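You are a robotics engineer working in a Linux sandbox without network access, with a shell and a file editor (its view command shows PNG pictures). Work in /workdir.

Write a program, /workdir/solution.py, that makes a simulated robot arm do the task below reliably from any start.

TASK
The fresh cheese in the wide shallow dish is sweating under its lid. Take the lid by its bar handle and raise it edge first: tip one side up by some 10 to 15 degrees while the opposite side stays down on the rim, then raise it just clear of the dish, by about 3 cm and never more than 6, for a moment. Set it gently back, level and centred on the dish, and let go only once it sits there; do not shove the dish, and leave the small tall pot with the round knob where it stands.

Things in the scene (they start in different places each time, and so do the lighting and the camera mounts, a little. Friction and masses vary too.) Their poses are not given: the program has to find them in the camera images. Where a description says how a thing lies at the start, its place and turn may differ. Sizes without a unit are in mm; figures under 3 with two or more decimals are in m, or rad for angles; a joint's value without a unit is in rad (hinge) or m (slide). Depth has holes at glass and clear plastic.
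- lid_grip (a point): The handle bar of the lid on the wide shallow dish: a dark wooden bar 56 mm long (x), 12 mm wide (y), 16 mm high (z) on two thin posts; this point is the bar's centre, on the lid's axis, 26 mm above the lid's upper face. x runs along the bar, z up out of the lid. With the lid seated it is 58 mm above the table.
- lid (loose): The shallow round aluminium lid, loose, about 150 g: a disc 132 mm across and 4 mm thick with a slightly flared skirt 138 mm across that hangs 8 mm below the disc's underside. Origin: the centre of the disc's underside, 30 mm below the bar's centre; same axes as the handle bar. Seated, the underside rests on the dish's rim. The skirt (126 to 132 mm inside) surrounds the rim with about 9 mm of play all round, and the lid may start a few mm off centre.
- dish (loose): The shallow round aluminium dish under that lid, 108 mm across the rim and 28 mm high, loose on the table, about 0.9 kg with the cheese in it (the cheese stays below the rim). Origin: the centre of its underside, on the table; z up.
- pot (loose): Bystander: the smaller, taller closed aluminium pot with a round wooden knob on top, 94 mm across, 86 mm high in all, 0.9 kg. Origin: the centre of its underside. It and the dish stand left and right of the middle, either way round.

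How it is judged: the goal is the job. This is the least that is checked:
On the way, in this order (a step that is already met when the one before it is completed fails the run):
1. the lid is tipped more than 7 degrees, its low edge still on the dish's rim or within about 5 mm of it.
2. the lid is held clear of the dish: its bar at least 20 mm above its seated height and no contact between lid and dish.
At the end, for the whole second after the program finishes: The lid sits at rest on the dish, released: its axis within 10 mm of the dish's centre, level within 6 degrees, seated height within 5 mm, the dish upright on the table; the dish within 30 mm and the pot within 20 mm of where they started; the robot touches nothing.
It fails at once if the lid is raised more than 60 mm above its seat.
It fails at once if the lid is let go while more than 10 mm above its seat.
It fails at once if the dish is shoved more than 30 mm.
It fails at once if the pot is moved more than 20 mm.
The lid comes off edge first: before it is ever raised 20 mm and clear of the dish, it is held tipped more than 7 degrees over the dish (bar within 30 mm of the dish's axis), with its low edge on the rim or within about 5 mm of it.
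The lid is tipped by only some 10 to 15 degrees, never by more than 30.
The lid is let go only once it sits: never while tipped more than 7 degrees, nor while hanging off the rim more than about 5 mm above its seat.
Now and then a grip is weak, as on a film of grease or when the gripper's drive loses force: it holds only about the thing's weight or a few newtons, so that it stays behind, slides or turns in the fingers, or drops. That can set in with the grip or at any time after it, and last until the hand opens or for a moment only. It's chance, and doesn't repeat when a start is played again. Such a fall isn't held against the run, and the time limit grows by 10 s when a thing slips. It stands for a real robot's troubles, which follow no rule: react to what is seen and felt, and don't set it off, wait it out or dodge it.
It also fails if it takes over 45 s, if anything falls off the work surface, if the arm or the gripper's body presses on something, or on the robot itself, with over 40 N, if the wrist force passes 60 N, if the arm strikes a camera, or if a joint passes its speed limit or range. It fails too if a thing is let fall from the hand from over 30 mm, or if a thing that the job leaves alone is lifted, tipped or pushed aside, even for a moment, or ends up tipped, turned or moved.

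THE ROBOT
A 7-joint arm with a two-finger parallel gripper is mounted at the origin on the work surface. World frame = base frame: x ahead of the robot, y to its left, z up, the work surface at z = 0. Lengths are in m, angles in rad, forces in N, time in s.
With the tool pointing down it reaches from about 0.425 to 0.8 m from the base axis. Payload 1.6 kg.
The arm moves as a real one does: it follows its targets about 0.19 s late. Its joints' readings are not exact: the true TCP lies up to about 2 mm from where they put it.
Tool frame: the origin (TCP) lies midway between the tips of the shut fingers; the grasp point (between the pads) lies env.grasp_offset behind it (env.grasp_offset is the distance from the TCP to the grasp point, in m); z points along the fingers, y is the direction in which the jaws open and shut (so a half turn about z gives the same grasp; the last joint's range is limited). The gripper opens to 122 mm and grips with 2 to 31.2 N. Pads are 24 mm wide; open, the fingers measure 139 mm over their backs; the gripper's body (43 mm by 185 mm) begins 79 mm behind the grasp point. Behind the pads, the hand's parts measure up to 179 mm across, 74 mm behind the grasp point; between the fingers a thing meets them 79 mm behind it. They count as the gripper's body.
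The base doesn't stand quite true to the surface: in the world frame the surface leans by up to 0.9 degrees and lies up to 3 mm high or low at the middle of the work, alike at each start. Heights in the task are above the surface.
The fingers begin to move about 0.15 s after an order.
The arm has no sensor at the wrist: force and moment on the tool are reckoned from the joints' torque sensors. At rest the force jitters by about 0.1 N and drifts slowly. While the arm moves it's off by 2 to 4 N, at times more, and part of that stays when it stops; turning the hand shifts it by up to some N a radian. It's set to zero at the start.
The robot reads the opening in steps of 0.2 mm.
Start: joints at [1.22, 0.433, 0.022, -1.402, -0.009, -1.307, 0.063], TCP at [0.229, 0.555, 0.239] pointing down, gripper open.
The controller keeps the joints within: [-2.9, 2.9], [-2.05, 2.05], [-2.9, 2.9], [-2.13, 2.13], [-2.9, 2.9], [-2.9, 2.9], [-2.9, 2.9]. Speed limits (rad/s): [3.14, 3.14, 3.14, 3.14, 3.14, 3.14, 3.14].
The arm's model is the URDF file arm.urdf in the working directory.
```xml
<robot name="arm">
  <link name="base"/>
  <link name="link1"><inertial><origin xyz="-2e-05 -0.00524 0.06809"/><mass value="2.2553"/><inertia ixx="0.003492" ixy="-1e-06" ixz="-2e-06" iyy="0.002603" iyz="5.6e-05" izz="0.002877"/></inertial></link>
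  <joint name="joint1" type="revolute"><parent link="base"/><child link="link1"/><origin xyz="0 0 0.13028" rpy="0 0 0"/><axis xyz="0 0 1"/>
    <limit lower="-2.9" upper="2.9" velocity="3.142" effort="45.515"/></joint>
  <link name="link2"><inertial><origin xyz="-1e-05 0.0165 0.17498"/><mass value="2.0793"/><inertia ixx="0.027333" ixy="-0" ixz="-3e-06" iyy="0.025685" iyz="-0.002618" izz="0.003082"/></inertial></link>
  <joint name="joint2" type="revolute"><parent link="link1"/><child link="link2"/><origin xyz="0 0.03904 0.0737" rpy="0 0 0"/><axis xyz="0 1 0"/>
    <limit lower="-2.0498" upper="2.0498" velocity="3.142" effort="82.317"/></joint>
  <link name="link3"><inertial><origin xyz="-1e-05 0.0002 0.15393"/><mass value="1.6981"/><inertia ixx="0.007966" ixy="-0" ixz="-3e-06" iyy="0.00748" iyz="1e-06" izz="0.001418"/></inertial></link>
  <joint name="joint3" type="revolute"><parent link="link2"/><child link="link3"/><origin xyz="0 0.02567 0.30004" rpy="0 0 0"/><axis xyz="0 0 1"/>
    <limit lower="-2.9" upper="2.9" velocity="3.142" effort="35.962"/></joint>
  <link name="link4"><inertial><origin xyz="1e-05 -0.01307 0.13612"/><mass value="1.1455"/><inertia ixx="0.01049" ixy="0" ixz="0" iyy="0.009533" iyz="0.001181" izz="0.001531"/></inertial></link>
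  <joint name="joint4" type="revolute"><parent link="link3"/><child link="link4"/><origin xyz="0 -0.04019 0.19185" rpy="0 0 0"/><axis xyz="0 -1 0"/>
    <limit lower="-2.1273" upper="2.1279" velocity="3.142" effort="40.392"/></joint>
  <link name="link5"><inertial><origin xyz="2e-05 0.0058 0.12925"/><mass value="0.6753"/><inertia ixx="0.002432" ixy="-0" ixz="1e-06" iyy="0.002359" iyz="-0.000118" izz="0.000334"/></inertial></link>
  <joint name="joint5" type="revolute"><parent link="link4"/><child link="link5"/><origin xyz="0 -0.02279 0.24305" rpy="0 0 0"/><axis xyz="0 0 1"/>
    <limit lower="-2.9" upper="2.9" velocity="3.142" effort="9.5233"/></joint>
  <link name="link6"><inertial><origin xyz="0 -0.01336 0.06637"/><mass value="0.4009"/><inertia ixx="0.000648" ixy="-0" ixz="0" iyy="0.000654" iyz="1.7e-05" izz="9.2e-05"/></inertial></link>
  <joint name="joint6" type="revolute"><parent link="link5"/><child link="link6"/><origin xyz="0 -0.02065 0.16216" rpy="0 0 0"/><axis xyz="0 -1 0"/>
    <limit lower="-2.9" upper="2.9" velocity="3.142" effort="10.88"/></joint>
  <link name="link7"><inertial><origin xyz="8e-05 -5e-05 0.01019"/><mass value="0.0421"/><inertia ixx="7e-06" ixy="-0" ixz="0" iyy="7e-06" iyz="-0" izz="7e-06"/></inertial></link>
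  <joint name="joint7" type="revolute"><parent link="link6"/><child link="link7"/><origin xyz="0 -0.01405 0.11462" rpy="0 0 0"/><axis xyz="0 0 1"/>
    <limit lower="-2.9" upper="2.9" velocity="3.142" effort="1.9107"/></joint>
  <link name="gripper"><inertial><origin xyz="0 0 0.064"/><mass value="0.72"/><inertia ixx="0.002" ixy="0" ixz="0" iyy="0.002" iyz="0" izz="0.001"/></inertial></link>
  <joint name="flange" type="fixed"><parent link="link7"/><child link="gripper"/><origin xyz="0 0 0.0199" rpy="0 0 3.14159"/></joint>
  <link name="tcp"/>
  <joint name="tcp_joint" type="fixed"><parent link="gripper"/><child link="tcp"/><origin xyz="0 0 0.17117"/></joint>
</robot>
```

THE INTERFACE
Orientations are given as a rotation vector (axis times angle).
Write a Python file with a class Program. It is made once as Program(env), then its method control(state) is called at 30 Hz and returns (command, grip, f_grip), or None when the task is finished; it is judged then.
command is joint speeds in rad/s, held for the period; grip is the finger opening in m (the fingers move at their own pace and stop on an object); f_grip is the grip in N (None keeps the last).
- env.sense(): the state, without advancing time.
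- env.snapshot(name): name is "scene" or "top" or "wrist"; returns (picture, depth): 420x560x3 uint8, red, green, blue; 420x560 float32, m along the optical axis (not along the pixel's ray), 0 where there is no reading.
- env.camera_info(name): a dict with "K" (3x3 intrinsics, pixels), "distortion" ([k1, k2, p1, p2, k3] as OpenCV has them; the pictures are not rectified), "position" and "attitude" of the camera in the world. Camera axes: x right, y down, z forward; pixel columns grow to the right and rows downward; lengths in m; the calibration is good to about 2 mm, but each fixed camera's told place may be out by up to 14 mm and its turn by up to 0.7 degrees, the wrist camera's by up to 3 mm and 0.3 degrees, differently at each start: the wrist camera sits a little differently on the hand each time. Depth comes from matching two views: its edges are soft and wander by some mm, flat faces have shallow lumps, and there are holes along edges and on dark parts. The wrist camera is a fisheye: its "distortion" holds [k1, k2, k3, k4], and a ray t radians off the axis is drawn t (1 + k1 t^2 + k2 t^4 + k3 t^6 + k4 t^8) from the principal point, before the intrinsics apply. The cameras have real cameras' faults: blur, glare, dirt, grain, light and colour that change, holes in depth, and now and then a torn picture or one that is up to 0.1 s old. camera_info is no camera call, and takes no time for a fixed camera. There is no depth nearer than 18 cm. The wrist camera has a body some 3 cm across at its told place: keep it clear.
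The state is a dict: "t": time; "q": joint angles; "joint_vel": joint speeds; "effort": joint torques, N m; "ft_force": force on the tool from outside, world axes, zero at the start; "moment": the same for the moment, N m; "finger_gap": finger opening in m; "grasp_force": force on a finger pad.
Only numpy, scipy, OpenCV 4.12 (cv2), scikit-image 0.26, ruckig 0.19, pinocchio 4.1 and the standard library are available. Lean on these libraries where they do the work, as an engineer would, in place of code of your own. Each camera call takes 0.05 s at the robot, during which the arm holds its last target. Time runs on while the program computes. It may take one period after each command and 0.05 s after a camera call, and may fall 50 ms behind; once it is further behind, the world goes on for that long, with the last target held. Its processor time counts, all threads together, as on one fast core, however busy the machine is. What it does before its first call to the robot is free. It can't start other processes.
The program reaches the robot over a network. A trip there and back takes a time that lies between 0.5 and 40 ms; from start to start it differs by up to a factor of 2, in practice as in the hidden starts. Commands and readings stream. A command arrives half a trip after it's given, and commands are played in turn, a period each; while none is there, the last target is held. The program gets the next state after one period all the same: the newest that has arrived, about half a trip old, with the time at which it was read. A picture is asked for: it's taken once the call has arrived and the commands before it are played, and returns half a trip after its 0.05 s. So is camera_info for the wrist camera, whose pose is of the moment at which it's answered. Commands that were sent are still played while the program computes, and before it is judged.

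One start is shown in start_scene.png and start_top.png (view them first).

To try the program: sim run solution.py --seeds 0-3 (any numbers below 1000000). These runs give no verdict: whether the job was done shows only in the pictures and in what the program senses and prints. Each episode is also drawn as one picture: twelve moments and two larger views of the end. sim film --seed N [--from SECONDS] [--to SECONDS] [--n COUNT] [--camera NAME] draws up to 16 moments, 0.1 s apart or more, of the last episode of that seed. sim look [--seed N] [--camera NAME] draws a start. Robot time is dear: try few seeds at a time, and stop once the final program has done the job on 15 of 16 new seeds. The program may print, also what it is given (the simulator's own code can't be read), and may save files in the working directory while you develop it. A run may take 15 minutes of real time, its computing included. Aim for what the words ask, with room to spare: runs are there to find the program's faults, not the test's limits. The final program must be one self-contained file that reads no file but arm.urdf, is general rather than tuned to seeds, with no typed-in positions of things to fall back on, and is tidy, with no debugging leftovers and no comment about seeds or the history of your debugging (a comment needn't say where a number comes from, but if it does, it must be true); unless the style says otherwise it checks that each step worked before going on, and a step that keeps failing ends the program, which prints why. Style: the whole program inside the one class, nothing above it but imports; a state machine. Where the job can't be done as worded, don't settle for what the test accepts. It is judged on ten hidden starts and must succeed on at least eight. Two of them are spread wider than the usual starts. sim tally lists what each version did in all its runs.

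View /workdir/start_scene.png

View /workdir/start_top.png

```bash
cd /workdir; ls -la; sim --help; sim run --help; sim look --help; sim film --help; nproc; python -V
```

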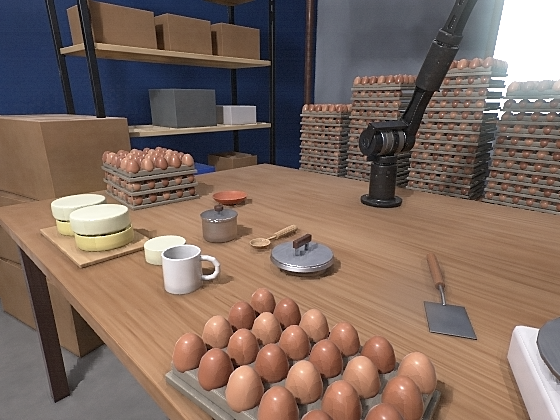

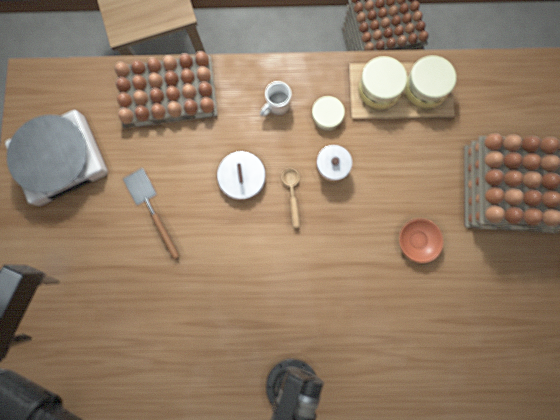

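```text
total 776
drwxr-xr-x  3 agent agent   4096 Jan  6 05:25 .
drwxr-xr-x 23 root  root    4096 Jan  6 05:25 ..
-rw-r--r--  1 agent agent   3451 Jan  1  1970 arm.urdf
drwxr-xr-x  2 agent agent   4096 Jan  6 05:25 pics
-rw-r--r--  1 agent agent 391393 Jan  1  1970 start_scene.png
-rw-r--r--  1 agent agent 384540 Jan  1  1970 start_top.png
usage: sim [-h] {run,look,film,tally} ...

positional arguments:
  {run,look,film,tally}

options:
  -h, --help            show this help message and exit
usage: sim run [-h] [--seeds SEEDS] [--film] program

positional arguments:
  program

options:
  -h, --help     show this help message and exit
  --seeds SEEDS
  --film
usage: sim look [-h] [--seed SEED] [--camera CAMERA]

options:
  -h, --help       show this help message and exit
  --seed SEED
  --camera CAMERA
usage: sim film [-h] [--seed SEED] [--from START] [--to STOP] [--n N]
                [--camera CAMERA]

options:
  -h, --help       show this help message and exit
  --seed SEED
  --from START
  --to STOP
  --n N
  --camera CAMERA
4
Python 3.13.15
```

```bash
cd /workdir; for s in 1 2 3 4; do sim look --seed $s --camera top; sim look --seed $s --camera scene; done; sim look --seed 1 --camera wrist; ls pics; cat arm.urdf | tail -8
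```

```text
picture: /workdir/pics/look_1.png
picture: /workdir/pics/look_2.png
picture: /workdir/pics/look_3.png
picture: /workdir/pics/look_4.png
picture: /workdir/pics/look_5.png
picture: /workdir/pics/look_6.png
picture: /workdir/pics/look_7.png
picture: /workdir/pics/look_8.png
picture: /workdir/pics/look_9.png
look_1.png
look_2.png
look_3.png
look_4.png
look_5.png
look_6.png
look_7.png
look_8.png
look_9.png
  <link name="link7"><inertial><origin xyz="8e-05 -5e-05 0.01019"/><mass value="0.0421"/><inertia ixx="7e-06" ixy="-0" ixz="0" iyy="7e-06" iyz="-0" izz="7e-06"/></inertial></link>
  <joint name="joint7" type="revolute"><parent link="link6"/><child link="link7"/><origin xyz="0 -0.01405 0.11462" rpy="0 0 0"/><axis xyz="0 0 1"/>
    <limit lower="-2.9" upper="2.9" velocity="3.142" effort="1.9107"/></joint>
  <link name="gripper"><inertial><origin xyz="0 0 0.064"/><mass value="0.72"/><inertia ixx="0.002" ixy="0" ixz="0" iyy="0.002" iyz="0" izz="0.001"/></inertial></link>
  <joint name="flange" type="fixed"><parent link="link7"/><child link="gripper"/><origin xyz="0 0 0.0199" rpy="0 0 3.14159"/></joint>
  <link name="tcp"/>
  <joint name="tcp_joint" type="fixed"><parent link="gripper"/><child link="tcp"/><origin xyz="0 0 0.17117"/></joint>
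</robot>
```

```bash
cd /workdir; python -c "
import cv2,numpy as np
im=[cv2.imread(f'pics/look_{i}.png') for i in range(1,10)]
print([i.shape for i in im])
cv2.imwrite('m.png',np.vstack([np.hstack(im[i:i+3]) for i in (0,3,6)]))"
```

View /workdir/m.png

```text
[(420, 560, 3), (420, 560, 3), (420, 560, 3), (420, 560, 3), (420, 560, 3), (420, 560, 3), (420, 560, 3), (420, 560, 3), (420, 560, 3)]
```

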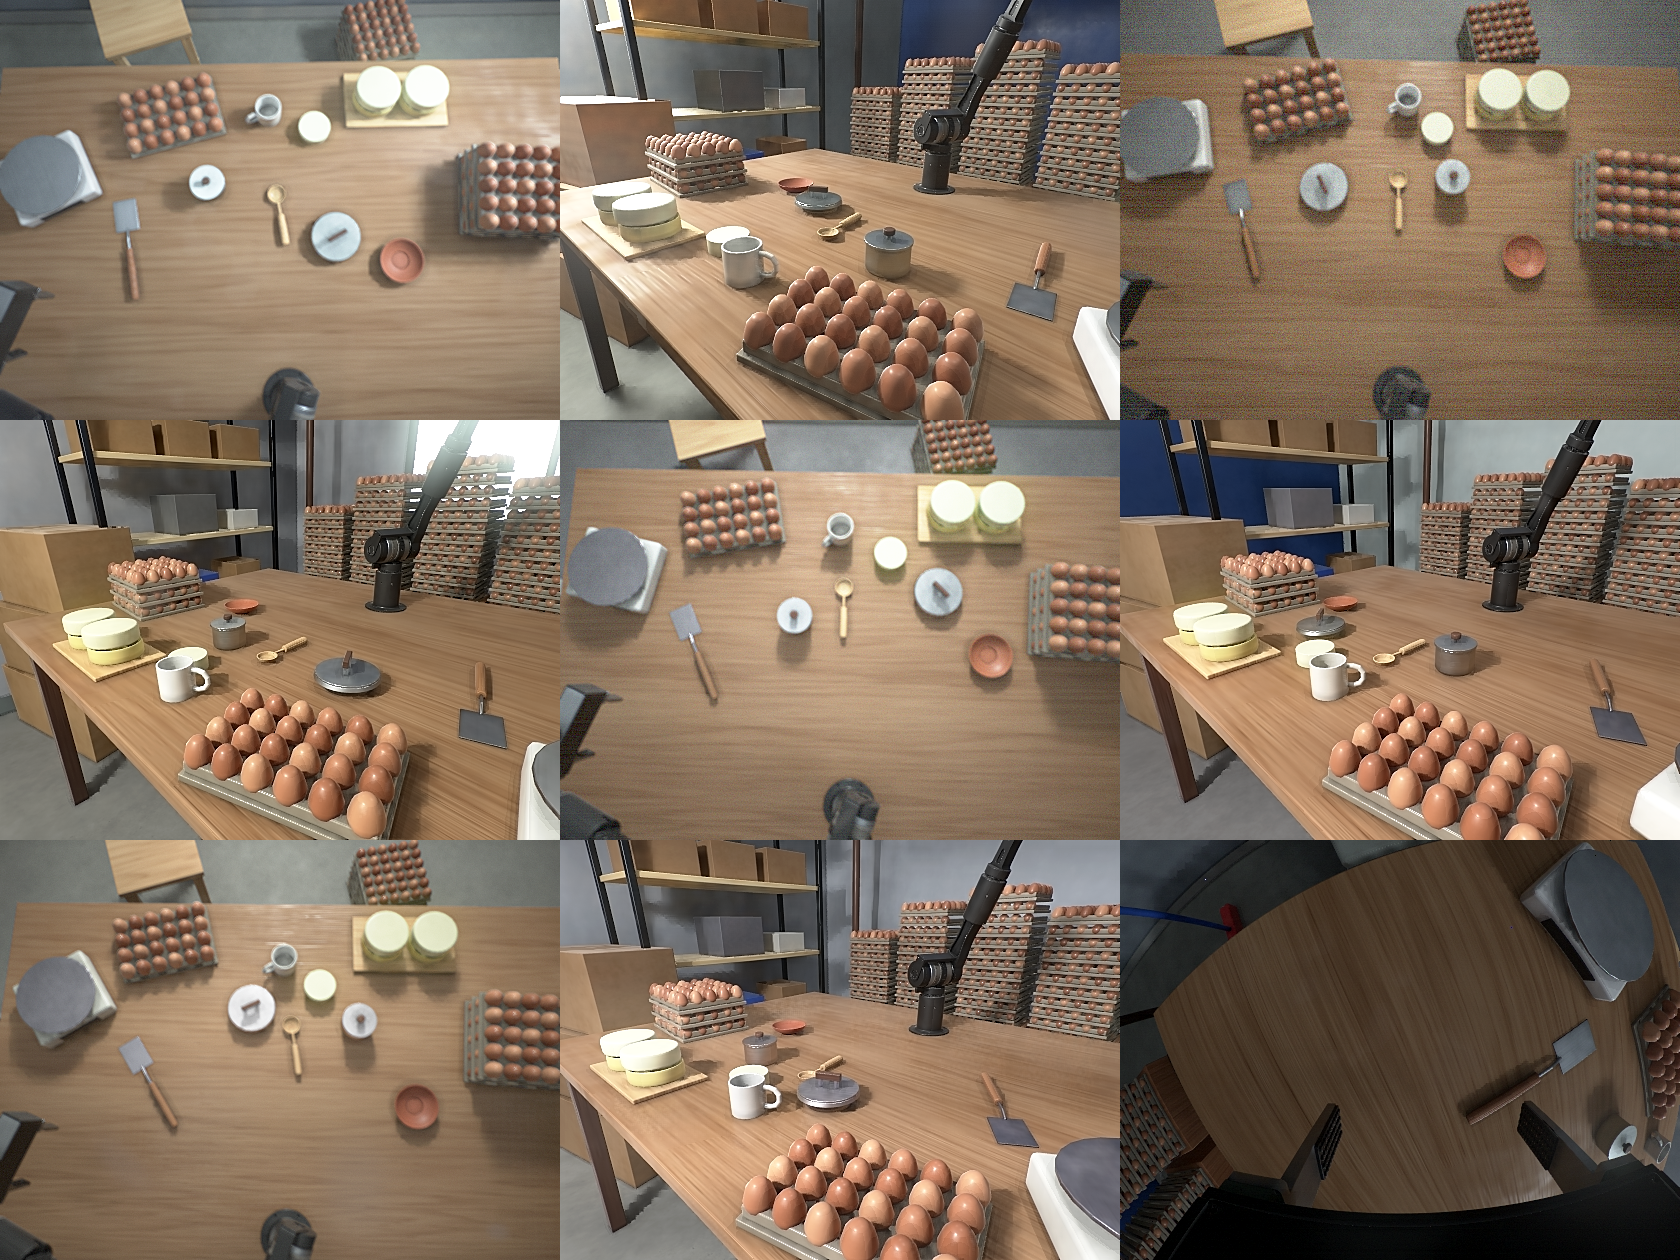

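```bash
cd /workdir; mkdir -p data; cat > probe0.py <<'E'
import numpy as np, pickle, time, pinocchio as pin
class Program:
    def __init__(s, env):
        s.env=env
        d={}
        for c in ('top','scene','wrist'):
            d[c]=(env.snapshot(c),env.camera_info(c))
        d['top2']=env.snapshot('top')
        d['state']=env.sense(); d['go']=env.grasp_offset
        print(d['state'],d['go'],[d[c][1] for c in ('top','scene','wrist')])
        pickle.dump(d,open('data/p0_%d.pkl'%(time.time()*1000%1e8),'wb'))
    def control(s,st): return None
E
time sim run probe0.py --seeds 0-3; ls data
```

```text
seed 0: ran (1.51 s)
  peaks (forces smoothed over 0.04 s; joint_speed as a share of its limit): {'wrist_N': 1.36, 'joint_speed': 0.02}
  printed:
    {'t': 0.2083, 'q': array([ 1.2234342 ,  0.44151623,  0.0255906 , -1.4019149 , -0.00603171,
           -1.30556056,  0.06482256]), 'joint_vel': array([ 0.00430378, -0.01411875,  0.0038947 ,  0.01285411,  0.0123292 ,
            0.00584783,  0.00941756]), 'effort': array([-9.75621412e-01, -1.79842750e+01, -1.69540890e+00,  1.06173808e+01,
           -7.40214847e-01, -7.13978512e-02,  1.37974467e-02]), 'ft_force': array([-0.96140821, -0.06520391,  0.61959726]), 'moment': array([-0.03724366,  0.13350777,  0.03633896]), 'grasp_force': 0.0, 'finger_gap': 0.12201} 0.0115 [{'K': array([[428.39125,   0.     , 276.79625],
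           [  0.     , 428.39125, 189.97875],
           [  0.     ,   0.     ,   1.     ]]), 'distortion': array([0., 0., 0., 0., 0.]), 'position': array([0.35485538, 0.00744266, 1.19144181]), 'attitude': array([-2.11763115,  2.14666292, -0.17064775])}, {'K': array([[358.575 ,   0.    , 277.1375],
           [  0.    , 358.575 , 215.0125],
           [  0.    ,   0.    ,   1.    ]]), 'distortion': array([0.05, 0.  , 0.  , 0.  , 0.  ]), 'position': array([1.09558269, 0.57907347, 0.38422017]), 'attitude': array([-0.86136986, -2.12171324,  1.40337274])}, {'K': array([[261.4605,   0.    , 280.641 ],
           [  0.    , 261.6005, 228.2495],
           [  0.    ,   0.    ,   1.    ]]), 'distortion': array([-0.02595,  0.00918, -0.00904,  0.00215]), 'position': array([0.23465436, 0.64062886, 0.38273419]), 'attitude': array([ 2.78261172, -0.54547017, -0.09294986])}]
seed 1: ran (1.51 s)
  peaks (forces smoothed over 0.04 s; joint_speed as a share of its limit): {'wrist_N': 1.36, 'joint_speed': 0.02}
  printed:
    {'t': 0.2083, 'q': array([ 1.22343121,  0.44152481,  0.02559762, -1.40191453, -0.00604167,
           -1.30557729,  0.064816  ]), 'joint_vel': array([ 0.00253832, -0.0143996 ,  0.00275814,  0.01379865,  0.01270594,
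            0.00477577,  0.00804613]), 'effort': array([-4.74506991e-01, -1.82598836e+01, -1.30411050e+00,  1.03884352e+01,
           -4.90507133e-01, -2.26582686e-01,  1.81811014e-02]), 'ft_force': array([0.08468902, 0.50263147, 0.38284753]), 'moment': array([-0.04550721,  0.03725167,  0.018436  ]), 'grasp_force': 0.0, 'finger_gap': 0.12201} 0.0115 [{'K': array([[428.39125,   0.     , 276.79625],
           [  0.     , 428.39125, 189.97875],
           [  0.     ,   0.     ,   1.     ]]), 'distortion': array([0., 0., 0., 0., 0.]), 'position': array([0.32764814, 0.02090961, 1.20661556]), 'attitude': array([-2.09995839,  2.14520129, -0.16872496])}, {'K': array([[358.575 ,   0.    , 277.1375],
           [  0.    , 358.575 , 215.0125],
           [  0.    ,   0.    ,   1.    ]]), 'distortion': array([0.05, 0.  , 0.  , 0.  , 0.  ]), 'position': array([1.10124085, 0.56038408, 0.3379484 ]), 'attitude': array([-0.88152548, -2.08098428,  1.41769078])}, {'K': array([[261.4605,   0.    , 280.641 ],
           [  0.    , 261.6005, 228.2495],
           [  0.    ,   0.    ,   1.    ]]), 'distortion': array([-0.02595,  0.00918, -0.00904,  0.00215]), 'position': array([0.23465391, 0.64062893, 0.38273186]), 'attitude': array([ 2.78261172, -0.54547017, -0.09294986])}]
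seed 2: ran (1.52 s)
  peaks (forces smoothed over 0.04 s; joint_speed as a share of its limit): {'wrist_N': 1.36, 'joint_speed': 0.02}
  printed:
    {'t': 0.2167, 'q': array([ 1.22348817,  0.44142959,  0.02559773, -1.40184189, -0.00596034,
           -1.3054819 ,  0.06484767]), 'joint_vel': array([ 0.00836635, -0.00634261, -0.00196639,  0.0048255 , -0.00026089,
            0.01546487,  0.00118972]), 'effort': array([  0.16514612, -17.41616528,  -0.6924317 ,  10.51021235,
            -0.45672842,  -0.13753498,  -0.09787674]), 'ft_force': array([ 0.04241997, -1.48607866,  1.08059464]), 'moment': array([ 0.10954178, -0.00216486, -0.13458582]), 'grasp_force': 0.0, 'finger_gap': 0.12201} 0.0115 [{'K': array([[428.39125,   0.     , 276.79625],
           [  0.     , 428.39125, 189.97875],
           [  0.     ,   0.     ,   1.     ]]), 'distortion': array([0., 0., 0., 0., 0.]), 'position': array([0.34627388, 0.03391997, 1.22073331]), 'attitude': array([-2.15370735,  2.12198421, -0.202896  ])}, {'K': array([[358.575 ,   0.    , 277.1375],
           [  0.    , 358.575 , 215.0125],
           [  0.    ,   0.    ,   1.    ]]), 'distortion': array([0.05, 0.  , 0.  , 0.  , 0.  ]), 'position': array([1.11204046, 0.59186279, 0.36194987]), 'attitude': array([-0.88385192, -2.11794617,  1.44222372])}, {'K': array([[261.4605,   0.    , 280.641 ],
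           [  0.    , 261.6005, 228.2495],
           [  0.    ,   0.    ,   1.    ]]), 'distortion': array([-0.02595,  0.00918, -0.00904,  0.00215]), 'position': array([0.23465774, 0.64062974, 0.38273082]), 'attitude': array([ 2.78261172, -0.54547017, -0.09294986])}]
seed 3: ran (1.51 s)
  peaks (forces smoothed over 0.04 s; joint_speed as a share of its limit): {'wrist_N': 1.36, 'joint_speed': 0.02}
  printed:
    {'t': 0.2083, 'q': array([ 1.22343666,  0.44152134,  0.02559829, -1.40190765, -0.00604124,
           -1.30557137,  0.06481095]), 'joint_vel': array([ 0.00341481, -0.01384091,  0.00371387,  0.01396044,  0.01365886,
            0.00854605,  0.00740436]), 'effort': array([ -0.91547728, -17.99800998,  -1.61107323,  10.81536691,
            -0.68490348,   0.04838218,   0.06962211]), 'ft_force': array([-1.27007439, -0.6877146 ,  0.48176478]), 'moment': array([-0.08434108,  0.09354569,  0.02166006]), 'grasp_force': 0.0, 'finger_gap': 0.12201} 0.0115 [{'K': array([[428.39125,   0.     , 276.79625],
           [  0.     , 428.39125, 189.97875],
           [  0.     ,   0.     ,   1.     ]]), 'distortion': array([0., 0., 0., 0., 0.]), 'position': array([0.35836078, 0.01762751, 1.21966291]), 'attitude': array([-2.16721262,  2.1187446 , -0.13658515])}, {'K': array([[358.575 ,   0.    , 277.1375],
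           [  0.    , 358.575 , 215.0125],
           [  0.    ,   0.    ,   1.    ]]), 'distortion': array([0.05, 0.  , 0.  , 0.  , 0.  ]), 'position': array([1.11389042, 0.57821381, 0.36366557]), 'attitude': array([-0.8827747 , -2.11188005,  1.43087421])}, {'K': array([[261.4605,   0.    , 280.641 ],
           [  0.    , 261.6005, 228.2495],
           [  0.    ,   0.    ,   1.    ]]), 'distortion': array([-0.02595,  0.00918, -0.00904,  0.00215]), 'position': array([0.23465564, 0.64062922, 0.38273246]), 'attitude': array([ 2.78261172, -0.54547017, -0.09294986])}]
4 run
p0_13403909.pkl
p0_13403937.pkl
p0_13404310.pkl
p0_13404693.pkl

real	0m5.650s
user	0m0.025s
sys	0m0.000s
```

```bash
cd /workdir; cat > common.py <<'E'
import numpy as np, pickle, glob, cv2, pinocchio as pin
from scipy.spatial.transform import Rotation as Rot
np.set_printoptions(precision=4,suppress=True,linewidth=150)
M=pin.buildModelFromUrdf('arm.urdf'); D=M.createData(); F=M.getFrameId('tcp')
def fk(q):
    pin.framesForwardKinematics(M,D,np.array(q)); return D.oMf[F].copy()
def cloud(dep,info,fish=False):
    v,u=np.mgrid[:420,:560]; p=np.stack([u,v],-1).reshape(-1,1,2).astype(float)
    n=(cv2.fisheye.undistortPoints if fish else cv2.undistortPoints)(p,info['K'],info['distortion']).reshape(420,560,2)
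    r=np.dstack([n,np.ones((420,560))])
    return (r*dep[...,None])@Rot.from_rotvec(info['attitude']).as_matrix().T+info['position']
E
cat > a0.py <<'E'
from common import *
rows=[]
for f in sorted(glob.glob('data/p0*')):
    d=pickle.load(open(f,'rb'))
    T=fk(d['state']['q']); i=d['wrist'][1]
    C=T.inverse()*pin.SE3(Rot.from_rotvec(i['attitude']).as_matrix(),i['position'])
    print(T,C)
    r=[]
    for c in ('top','scene','wrist'):
        (im,dep),i=d[c]; P=cloud(dep,i,c=='wrist')
        h=cv2.applyColorMap(np.clip((P[...,2]+.02)/.12*255,0,255).astype('u1'),cv2.COLORMAP_TURBO); h[dep==0]=0
        r.append(h)
    rows.append(np.hstack(r))
cv2.imwrite('m.png',np.vstack(rows[:3]))
E
python a0.py
```

View /workdir/m.png

```text
  R =
   0.377736    0.925886 -0.00715916
   0.925882   -0.377775 -0.00527024
-0.00758419 -0.00463778    -0.99996
  p = 0.224316 0.557299 0.233101
   R =
-0.000554201     -0.95421    -0.299138
           1  -0.00037591 -0.000653558
 0.000511182    -0.299138      0.95421
  p =  0.0799253 -0.0226007  -0.150139

  R =
   0.377746    0.925882 -0.00716378
   0.925878   -0.377785 -0.00528581
-0.00760041 -0.00463609    -0.99996
  p = 0.224318 0.557293 0.233096
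   R =
-0.000543221    -0.954215    -0.299123
           1 -0.000364958 -0.000651814
 0.000512803    -0.299123     0.954214
  p =  0.0799262 -0.0226069  -0.150145

  R =
   0.377744    0.925883 -0.00715219
   0.925881   -0.377782 -0.00501248
-0.00734294 -0.00472864   -0.999962
  p = 0.224281 0.557366 0.233178
   R =
 -0.00054745    -0.954137    -0.299368
           1 -0.000396566  -0.00056476
  0.00042014    -0.299368     0.954137
  p =  0.0799138 -0.0225552  -0.150038

  R =
   0.377758    0.925877 -0.00716198
   0.925874   -0.377797 -0.00526019
-0.00757606 -0.00464402   -0.999961
  p = 0.224318 0.557297 0.233101
   R =
-0.000530724    -0.954207    -0.299146
           1 -0.000355421 -0.000640419
 0.000504769    -0.299146     0.954207
  p =  0.0799257 -0.0226073   -0.15014
```

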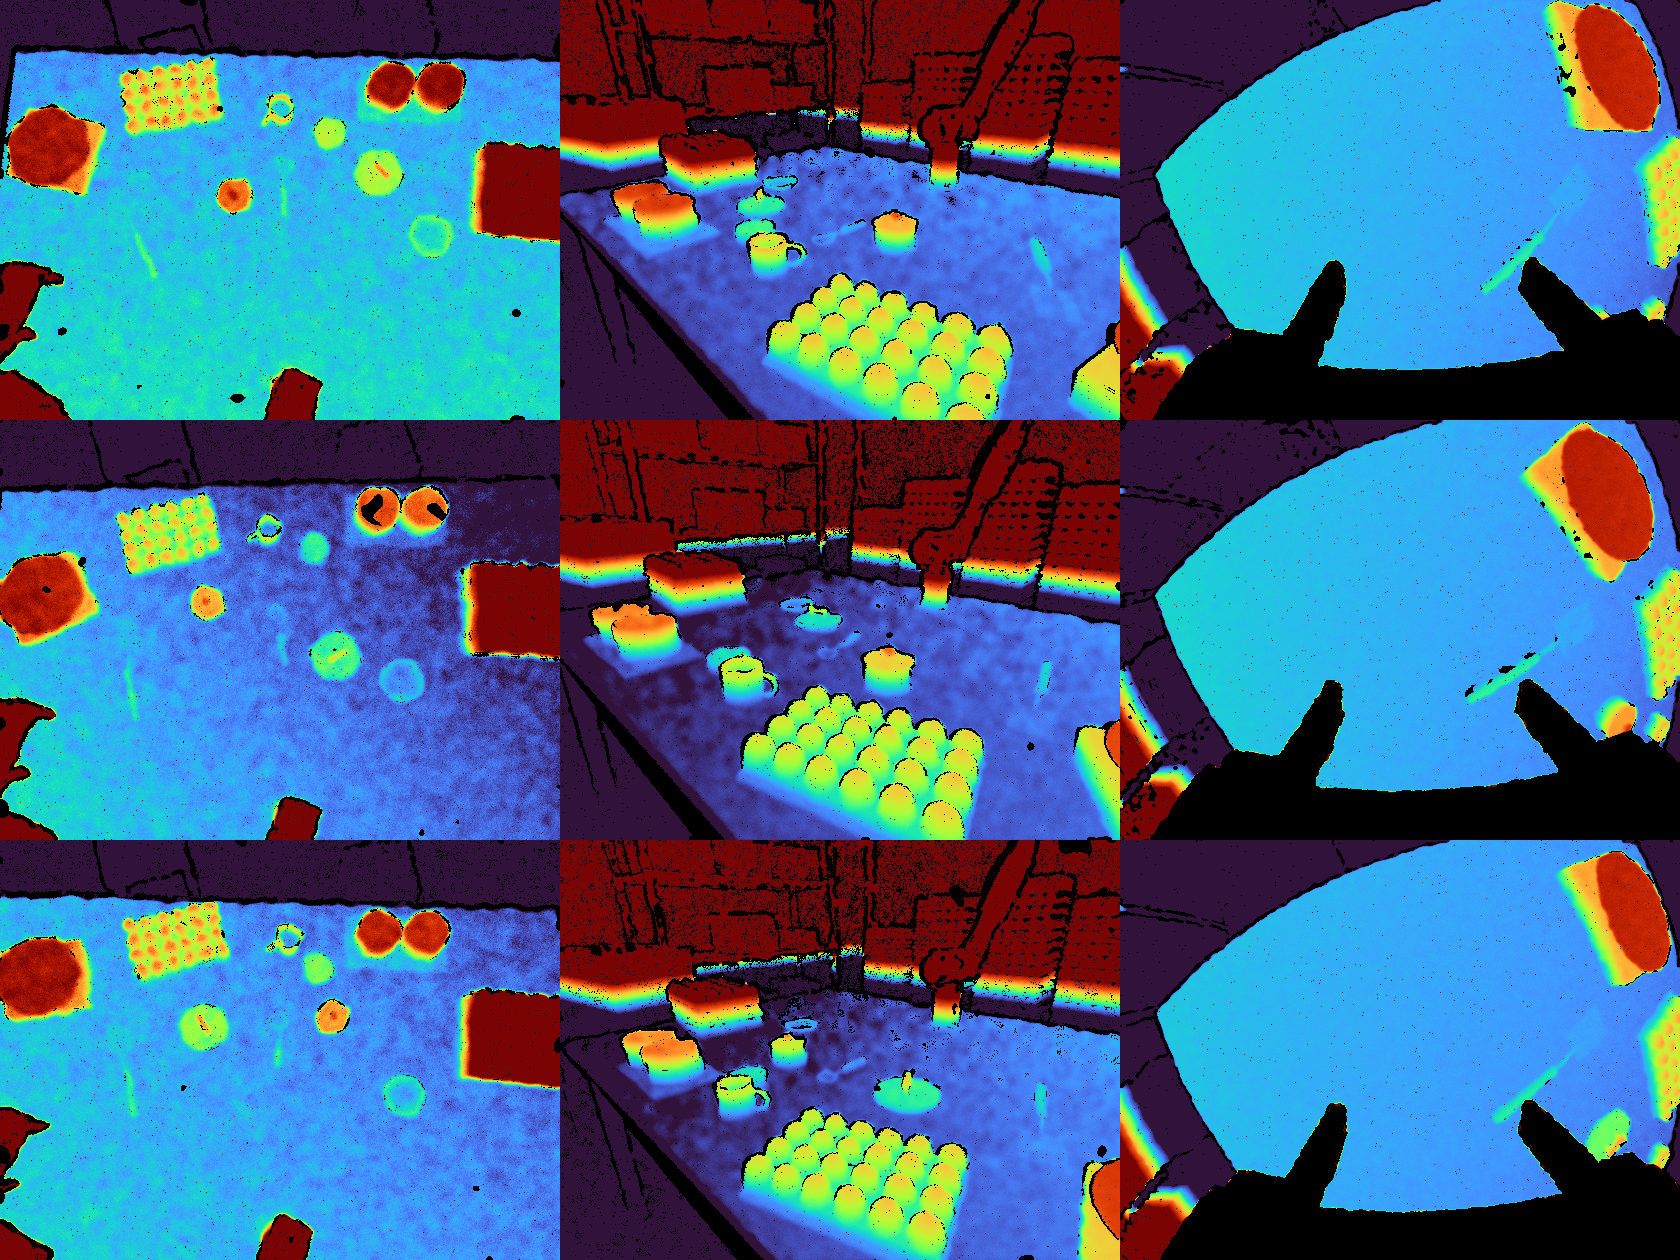

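```bash
cd /workdir; cat > a1.py <<'E'
from common import *
from scipy import ndimage as ndi
def plane(P):
    w=np.abs(P[:,2]-np.median(P[:,2]))<.025
    A=np.c_[P[:,:2],np.ones(len(P))]
    for tol in (.012,.008,.005,.004):
        c=np.linalg.lstsq(A[w],P[w,2],rcond=None)[0]; w=np.abs(A@c-P[:,2])<tol
    return c
for f in sorted(glob.glob('data/p0*')):
    d=pickle.load(open(f,'rb'))
    for c in ('top','scene','wrist'):
        (im,dep),i=d[c]; P=cloud(dep,i,c=='wrist')[dep>0]
        P=P[(P[:,0]>.1)&(P[:,0]<.9)&(abs(P[:,1])<.7)&(abs(P[:,2])<.05)]
        pl=plane(P); print(c,pl,np.degrees(pl[:2]),pl@[.6,0,1])
E
python a1.py
cat > probe1.py <<'E'
import numpy as np, pickle, time, pinocchio as pin, cv2
from scipy.spatial.transform import Rotation as Rot
class Program:
    DT=1/30
    def __init__(s, env):
        s.env=env
        s.M=pin.buildModelFromUrdf('arm.urdf'); s.D=s.M.createData(); s.F=s.M.getFrameId('tcp')
        s.log=[]; s.shots=[]; s.grip=.122; s.f=25.; s.gen=s.run(); s.qref=None
    def fk(s,q):
        pin.framesForwardKinematics(s.M,s.D,q); return s.D.oMf[s.F].copy()
    def ik(s,T,q):
        q=q.copy()
        for _ in range(30):
            C=s.fk(q); e=np.r_[T.translation-C.translation,pin.log3(T.rotation@C.rotation.T)]
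            if np.abs(e).max()<1e-6: break
            J=pin.computeFrameJacobian(s.M,s.D,q,s.F,pin.LOCAL_WORLD_ALIGNED)
            dq=J.T@np.linalg.solve(J@J.T+1e-5*np.eye(6),e); q+=dq*min(1,.3/np.abs(dq).max())
        return q
    def cloud(s,dep,info,fish=False):
        v,u=np.mgrid[:420,:560]; p=np.stack([u,v],-1).reshape(-1,1,2).astype(float)
        n=(cv2.fisheye.undistortPoints if fish else cv2.undistortPoints)(p,info['K'],info['distortion']).reshape(420,560,2)
        return (np.dstack([n,np.ones((420,560))])*dep[...,None])@Rot.from_rotvec(info['attitude']).as_matrix().T+info['position']
    def plane(s,P):
        w=np.abs(P[:,2]-np.median(P[:,2]))<.025
        A=np.c_[P[:,:2],np.ones(len(P))]
        for tol in (.012,.008,.005,.004):
            c=np.linalg.lstsq(A[w],P[w,2],rcond=None)[0]; w=np.abs(A@c-P[:,2])<tol
        return c
    def shot(s,tag,c='wrist'):
        im,dep=s.env.snapshot(c); i=s.env.camera_info(c)
        s.shots.append(dict(tag=tag,cam=c,im=im,dep=dep,info=i,st=s.env.sense())); return im,dep,i
    def find(s,tag,c,near=None):
        im,dep,i=s.shot(tag,c); P=s.cloud(dep,i,c=='wrist')[dep>0]
        P=P[(P[:,0]>.2)&(P[:,0]<.95)&(abs(P[:,1])<.5)&(P[:,2]>-.05)&(P[:,2]<.15)]
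        pl=s.plane(P[::10]); h=P[:,2]-P[:,:2]@pl[:2]-pl[2]
        g=.004; ij=((P[:,:2]-[.2,-.5])/g).astype(int); H=np.zeros((190,252),'f4'); N=H.copy()
        np.add.at(N,tuple(ij.T),1); np.add.at(H,tuple(ij.T),np.where((h>.022)&(h<.042),1,0)); H/=np.maximum(N,1)
        r=np.hypot(*np.mgrid[-22:23,-22:23])*g; k=(r<.066)/(r<.066).sum()-((r>.072)&(r<.086))/((r>.072)&(r<.086)).sum()
        S=cv2.filter2D(H,-1,k); c0=(np.array(np.unravel_index(S.argmax(),S.shape))+.5)*g+[.2,-.5]
        B=P[(np.hypot(*(P[:,:2]-c0).T)<.04)&(h>(.056 if c=='wrist' else .045))][:,:2]
        u=np.linalg.eigh(np.cov(B.T))[1][:,1]
        if u@c0<0:u=-u
        print(tag,S.max(),c0,B.mean(0),np.degrees(np.arctan2(u[1],u[0])),pl)
        return (B.mean(0) if c=='wrist' else c0),np.arctan2(u[1],u[0]),pl
    def pose(s,p,yaw): return pin.SE3(Rot.from_euler('z',yaw).as_matrix()@np.diag([1.,-1,-1]),np.array(p,float))
    def wait(s,t):
        for _ in range(int(t*30)): yield
    def path(s,f,t):
        n=int(t*30)
        for k in range(1,n+1):
            x=k/n; s.qref=s.ik(f(x**3*(10-15*x+6*x*x)),s.qref); yield
    def move(s,T,t):
        A=s.fk(s.qref); w=pin.log3(T.rotation@A.rotation.T)
        yield from s.path(lambda x:pin.SE3(pin.exp3(w*x)@A.rotation,A.translation+(T.translation-A.translation)*x),t)
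    def run(s):
        c,yaw,pl=s.find('top','top'); s.shot('scene','scene')
        u=c/np.linalg.norm(c); az=np.arctan2(u[1],u[0]); v=np.array([-u[1],u[0]])
        # oblique views
        A=s.fk(s.qref)
        T=s.pose([*(Rot.from_euler('z',.5).apply([.55*u[0],.55*u[1],0])[:2]),.17],az+.5)
        yield from s.move(T,2); yield from s.wait(.6); s.shot('obl1')
        T=s.pose([*(c-.2*u*0),.17],az); yield from s.move(T,1.5)
        T=s.pose([*(Rot.from_euler('z',-.5).apply([.55*u[0],.55*u[1],0])[:2]),.20],az-.5)
        yield from s.move(T,1.5); yield from s.wait(.6); s.shot('obl2')
        s.grip=.05
        yield from s.move(s.pose([*c,.12],yaw),2); yield from s.wait(.8)
        c,y2,pl=s.find('hover','wrist'); yaw+=(y2-yaw+np.pi/2)%np.pi-np.pi/2
        z=pl@[*c,1]
        yield from s.move(s.pose([*c,z+.085],yaw),1); yield from s.wait(.7); s.shot('low')
        G=s.pose([*c,z+.058-.013],yaw)
        yield from s.move(G,1); yield from s.wait(.8); s.shot('around')
        s.grip=0; yield from s.wait(1.2); s.shot('grip'); s.shot('grip','scene')
        ax=G.rotation[:,0]; side=np.cross([0,0,1],ax); piv=np.r_[c,z+.028]-side*.054
        def tip(x):
            R=pin.exp3(ax*np.radians(13)*x); return pin.SE3(R@G.rotation,piv+R@(G.translation-piv))
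        yield from s.path(tip,1.5); yield from s.wait(.7); s.shot('tip'); s.shot('tip','scene')
        U=G.copy(); U.translation=G.translation+[0,0,.03]
        yield from s.move(U,1.2); yield from s.wait(.7); s.shot('up'); s.shot('up','scene')
        U.translation=G.translation+[0,0,.003]
        yield from s.move(U,1.2)
        U.translation=G.translation+[0,0,-.0015]
        yield from s.move(U,1.5); yield from s.wait(.7); s.shot('down')
        s.grip=.05; yield from s.wait(.8)
        yield from s.move(s.pose([*c,.12],yaw),1); yield from s.wait(.7); s.find('end','wrist')
        pickle.dump((s.log,s.shots),open('data/p1_%.3f.pkl'%c[1],'wb'))
    def control(s,st):
        if s.qref is None:
            s.qref=st['q'].copy(); s.qc=s.qref.copy(); s.hist=[s.qref.copy()]*8; s.b=np.zeros(7)
        try: next(s.gen)
        except StopIteration: return None
        s.hist.append(s.qref.copy())
        still=np.abs(s.hist[-1]-s.hist[-9]).max()<.01
        if still: s.b+=.08*(s.hist[-7]-st['q'])
        v=np.clip((s.qref+s.b-s.qc)/s.DT,-2.5,2.5); s.qc=s.qc+v*s.DT
        s.log.append(dict(st,qref=s.qref.copy(),qc=s.qc.copy()))
        return v,s.grip,s.f
E
sim run probe1.py --seeds 0-1
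```

```text
top [-0.0144  0.001   0.0174] [-0.8254  0.0545] 0.008781775448655414
scene [-0.0091  0.0048 -0.0013] [-0.5204  0.2728] -0.006764452277328663
wrist [-0.0147  0.0088  0.0061] [-0.8427  0.5023] -0.002687548792244432
top [-0.0158  0.0186  0.0035] [-0.9065  1.0632] -0.0060177228427764715
scene [-0.01    0.0145 -0.0071] [-0.5722  0.8312] -0.013112131300946565
wrist [-0.0136  0.0082  0.0062] [-0.7764  0.4712] -0.0019106336369114655
top [-0.007   0.0107  0.0071] [-0.4002  0.6155] 0.0029434885814154524
scene [-0.012   0.0195 -0.0058] [-0.6855  1.1148] -0.012994580425749653
wrist [-0.0096  0.0082  0.0038] [-0.5515  0.468 ] -0.0020113935795471136
top [-0.0148  0.0103  0.0189] [-0.8463  0.5907] 0.009990614740459553
scene [-0.021   0.0171  0.0166] [-1.2052  0.9797] 0.003957345635831631
wrist [-0.0161  0.0095  0.0065] [-0.9221  0.5434] -0.0031149637328971996
seed 0: ran (26.01 s, 0.2 s of it while the program computed)
  peaks (forces smoothed over 0.04 s; joint_speed as a share of its limit): {'wrist_N': 3.95, 'joint_speed': 0.24}
  printed:
    top 0.86057186 [0.57  0.194] [0.56987618 0.19199764] -31.484700871980667 [-0.01486677  0.01082628  0.01880731]
    hover 0.83759934 [0.554 0.194] [0.55787093 0.19189068] -32.41088407846519 [-0.00955447  0.01374527  0.00396814]
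    end 0.8683148 [0.554 0.19 ] [0.55698199 0.1915998 ] -33.476775465499664 [-0.00941439  0.01400015  0.00388784]
seed 1: ran (26.03 s, 0.23 s of it while the program computed)
  peaks (forces smoothed over 0.04 s; joint_speed as a share of its limit): {'wrist_N': 15.23, 'joint_speed': 0.23}
  printed:
    top 0.880095 [ 0.406 -0.122] [ 0.40488496 -0.12256786] -62.09166873717937 [-0.01633572  0.0177989   0.00367465]
    hover 0.9101593 [ 0.414 -0.138] [ 0.4165042  -0.13853801] -60.03133433727308 [-0.01080834  0.01091562  0.00536951]
    end 0.8631033 [ 0.414 -0.138] [ 0.41876645 -0.13791304] -61.12788184909937 [-0.01031525  0.01030191  0.00513673]
seed 0 drawn, picture: /workdir/pics/film_6_0.png
seed 1 drawn, picture: /workdir/pics/film_6_1.png
2 run
```

View /workdir/pics/film_6_0.png

```bash
cd /workdir; cat > a2.py <<'E'
from common import *
import sys
log,shots=pickle.load(open(sys.argv[1],'rb'))
ims=[];hs=[]
for s in shots:
    if s['cam']!='wrist':continue
    P=cloud(s['dep'],s['info'],True)
    h=cv2.applyColorMap(np.clip((P[...,2]+.02)/.12*255,0,255).astype('u1'),cv2.COLORMAP_TURBO); h[s['dep']==0]=0
    im=s['im'][...,::-1].copy(); cv2.putText(im,s['tag'],(5,20),0,.7,(0,255,0),2)
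    ims.append(im);hs.append(h)
ims=ims[:8]+ims[-1:];hs=hs[:8]+hs[-1:]
cv2.imwrite('m.png',np.vstack([np.hstack(ims[i:i+3]) for i in (0,3,6)]))
cv2.imwrite('m2.png',np.vstack([np.hstack(hs[i:i+3]) for i in (0,3,6)]))
E
ls data; python a2.py data/p1_0.19*.pkl; python -c "import matplotlib"
```

View /workdir/m.png

View /workdir/m2.png

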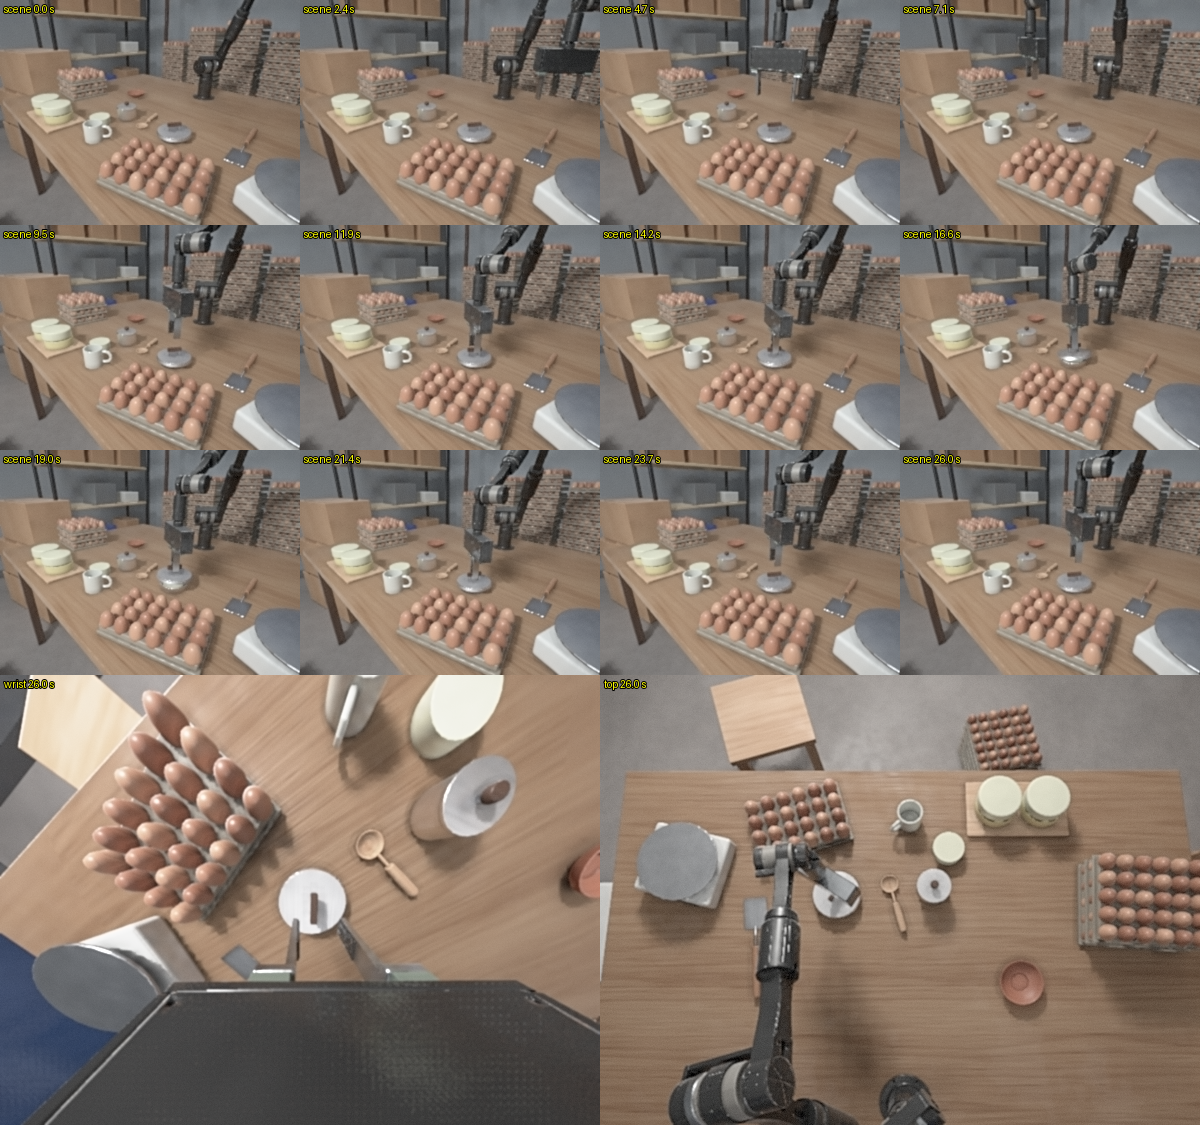

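```text
p0_13403909.pkl
p0_13403937.pkl
p0_13404310.pkl
p0_13404693.pkl
p1_-0.139.pkl
p1_0.192.pkl
Traceback (most recent call last):
  File "<string>", line 1, in <module>
    import matplotlib
ModuleNotFoundError: No module named 'matplotlib'
```

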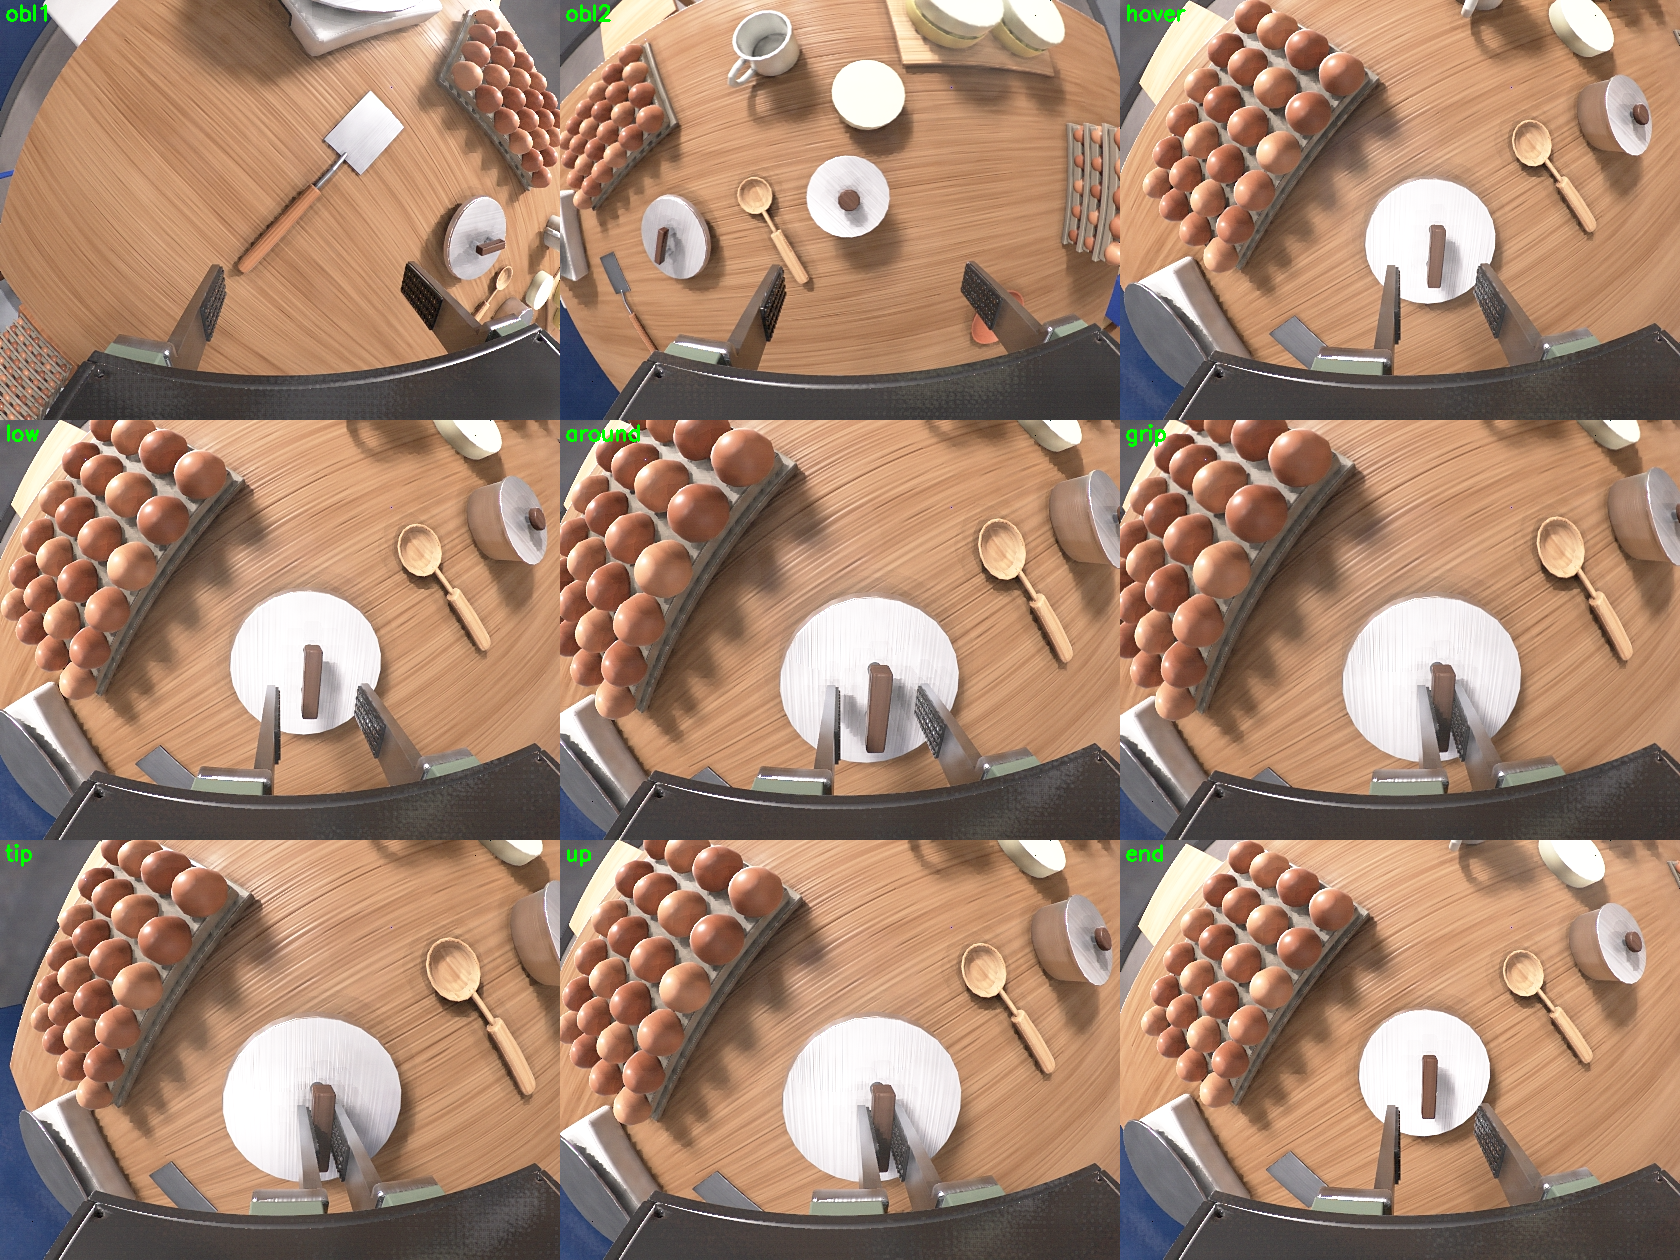

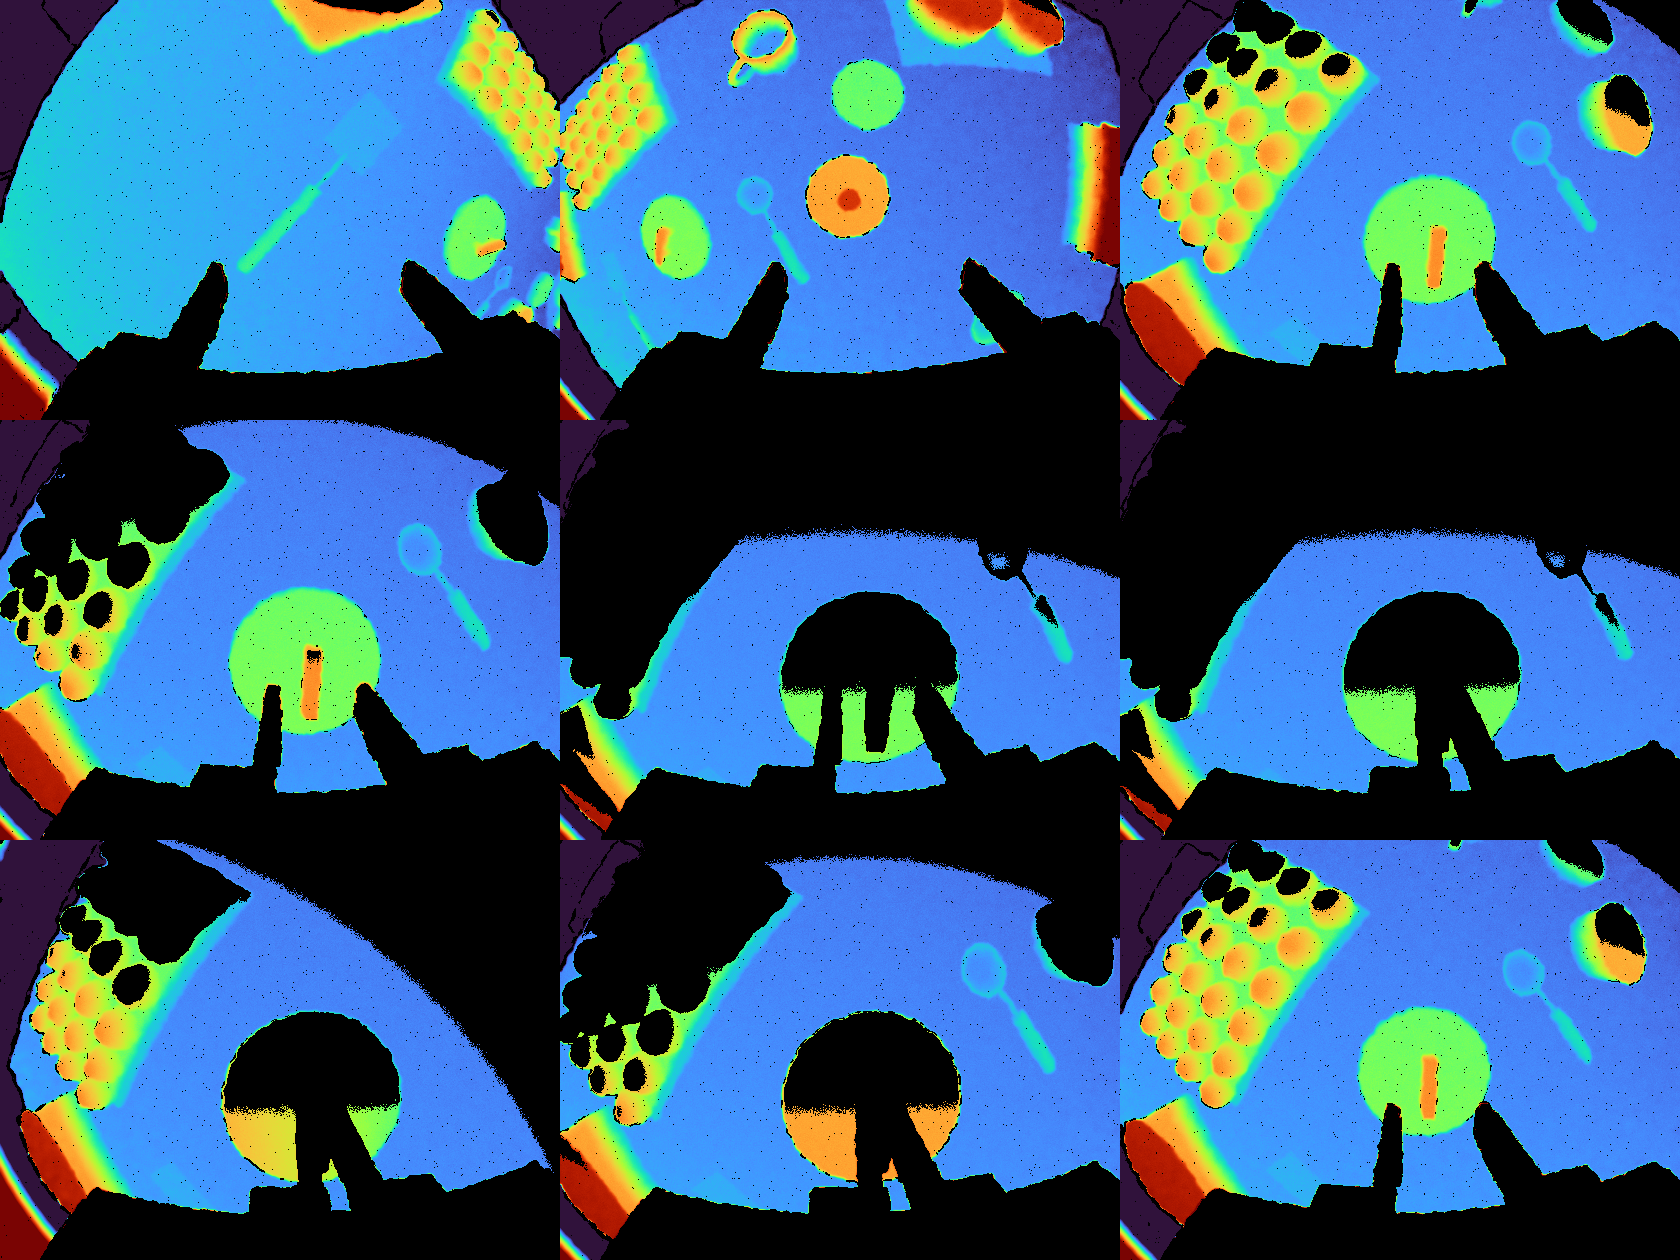

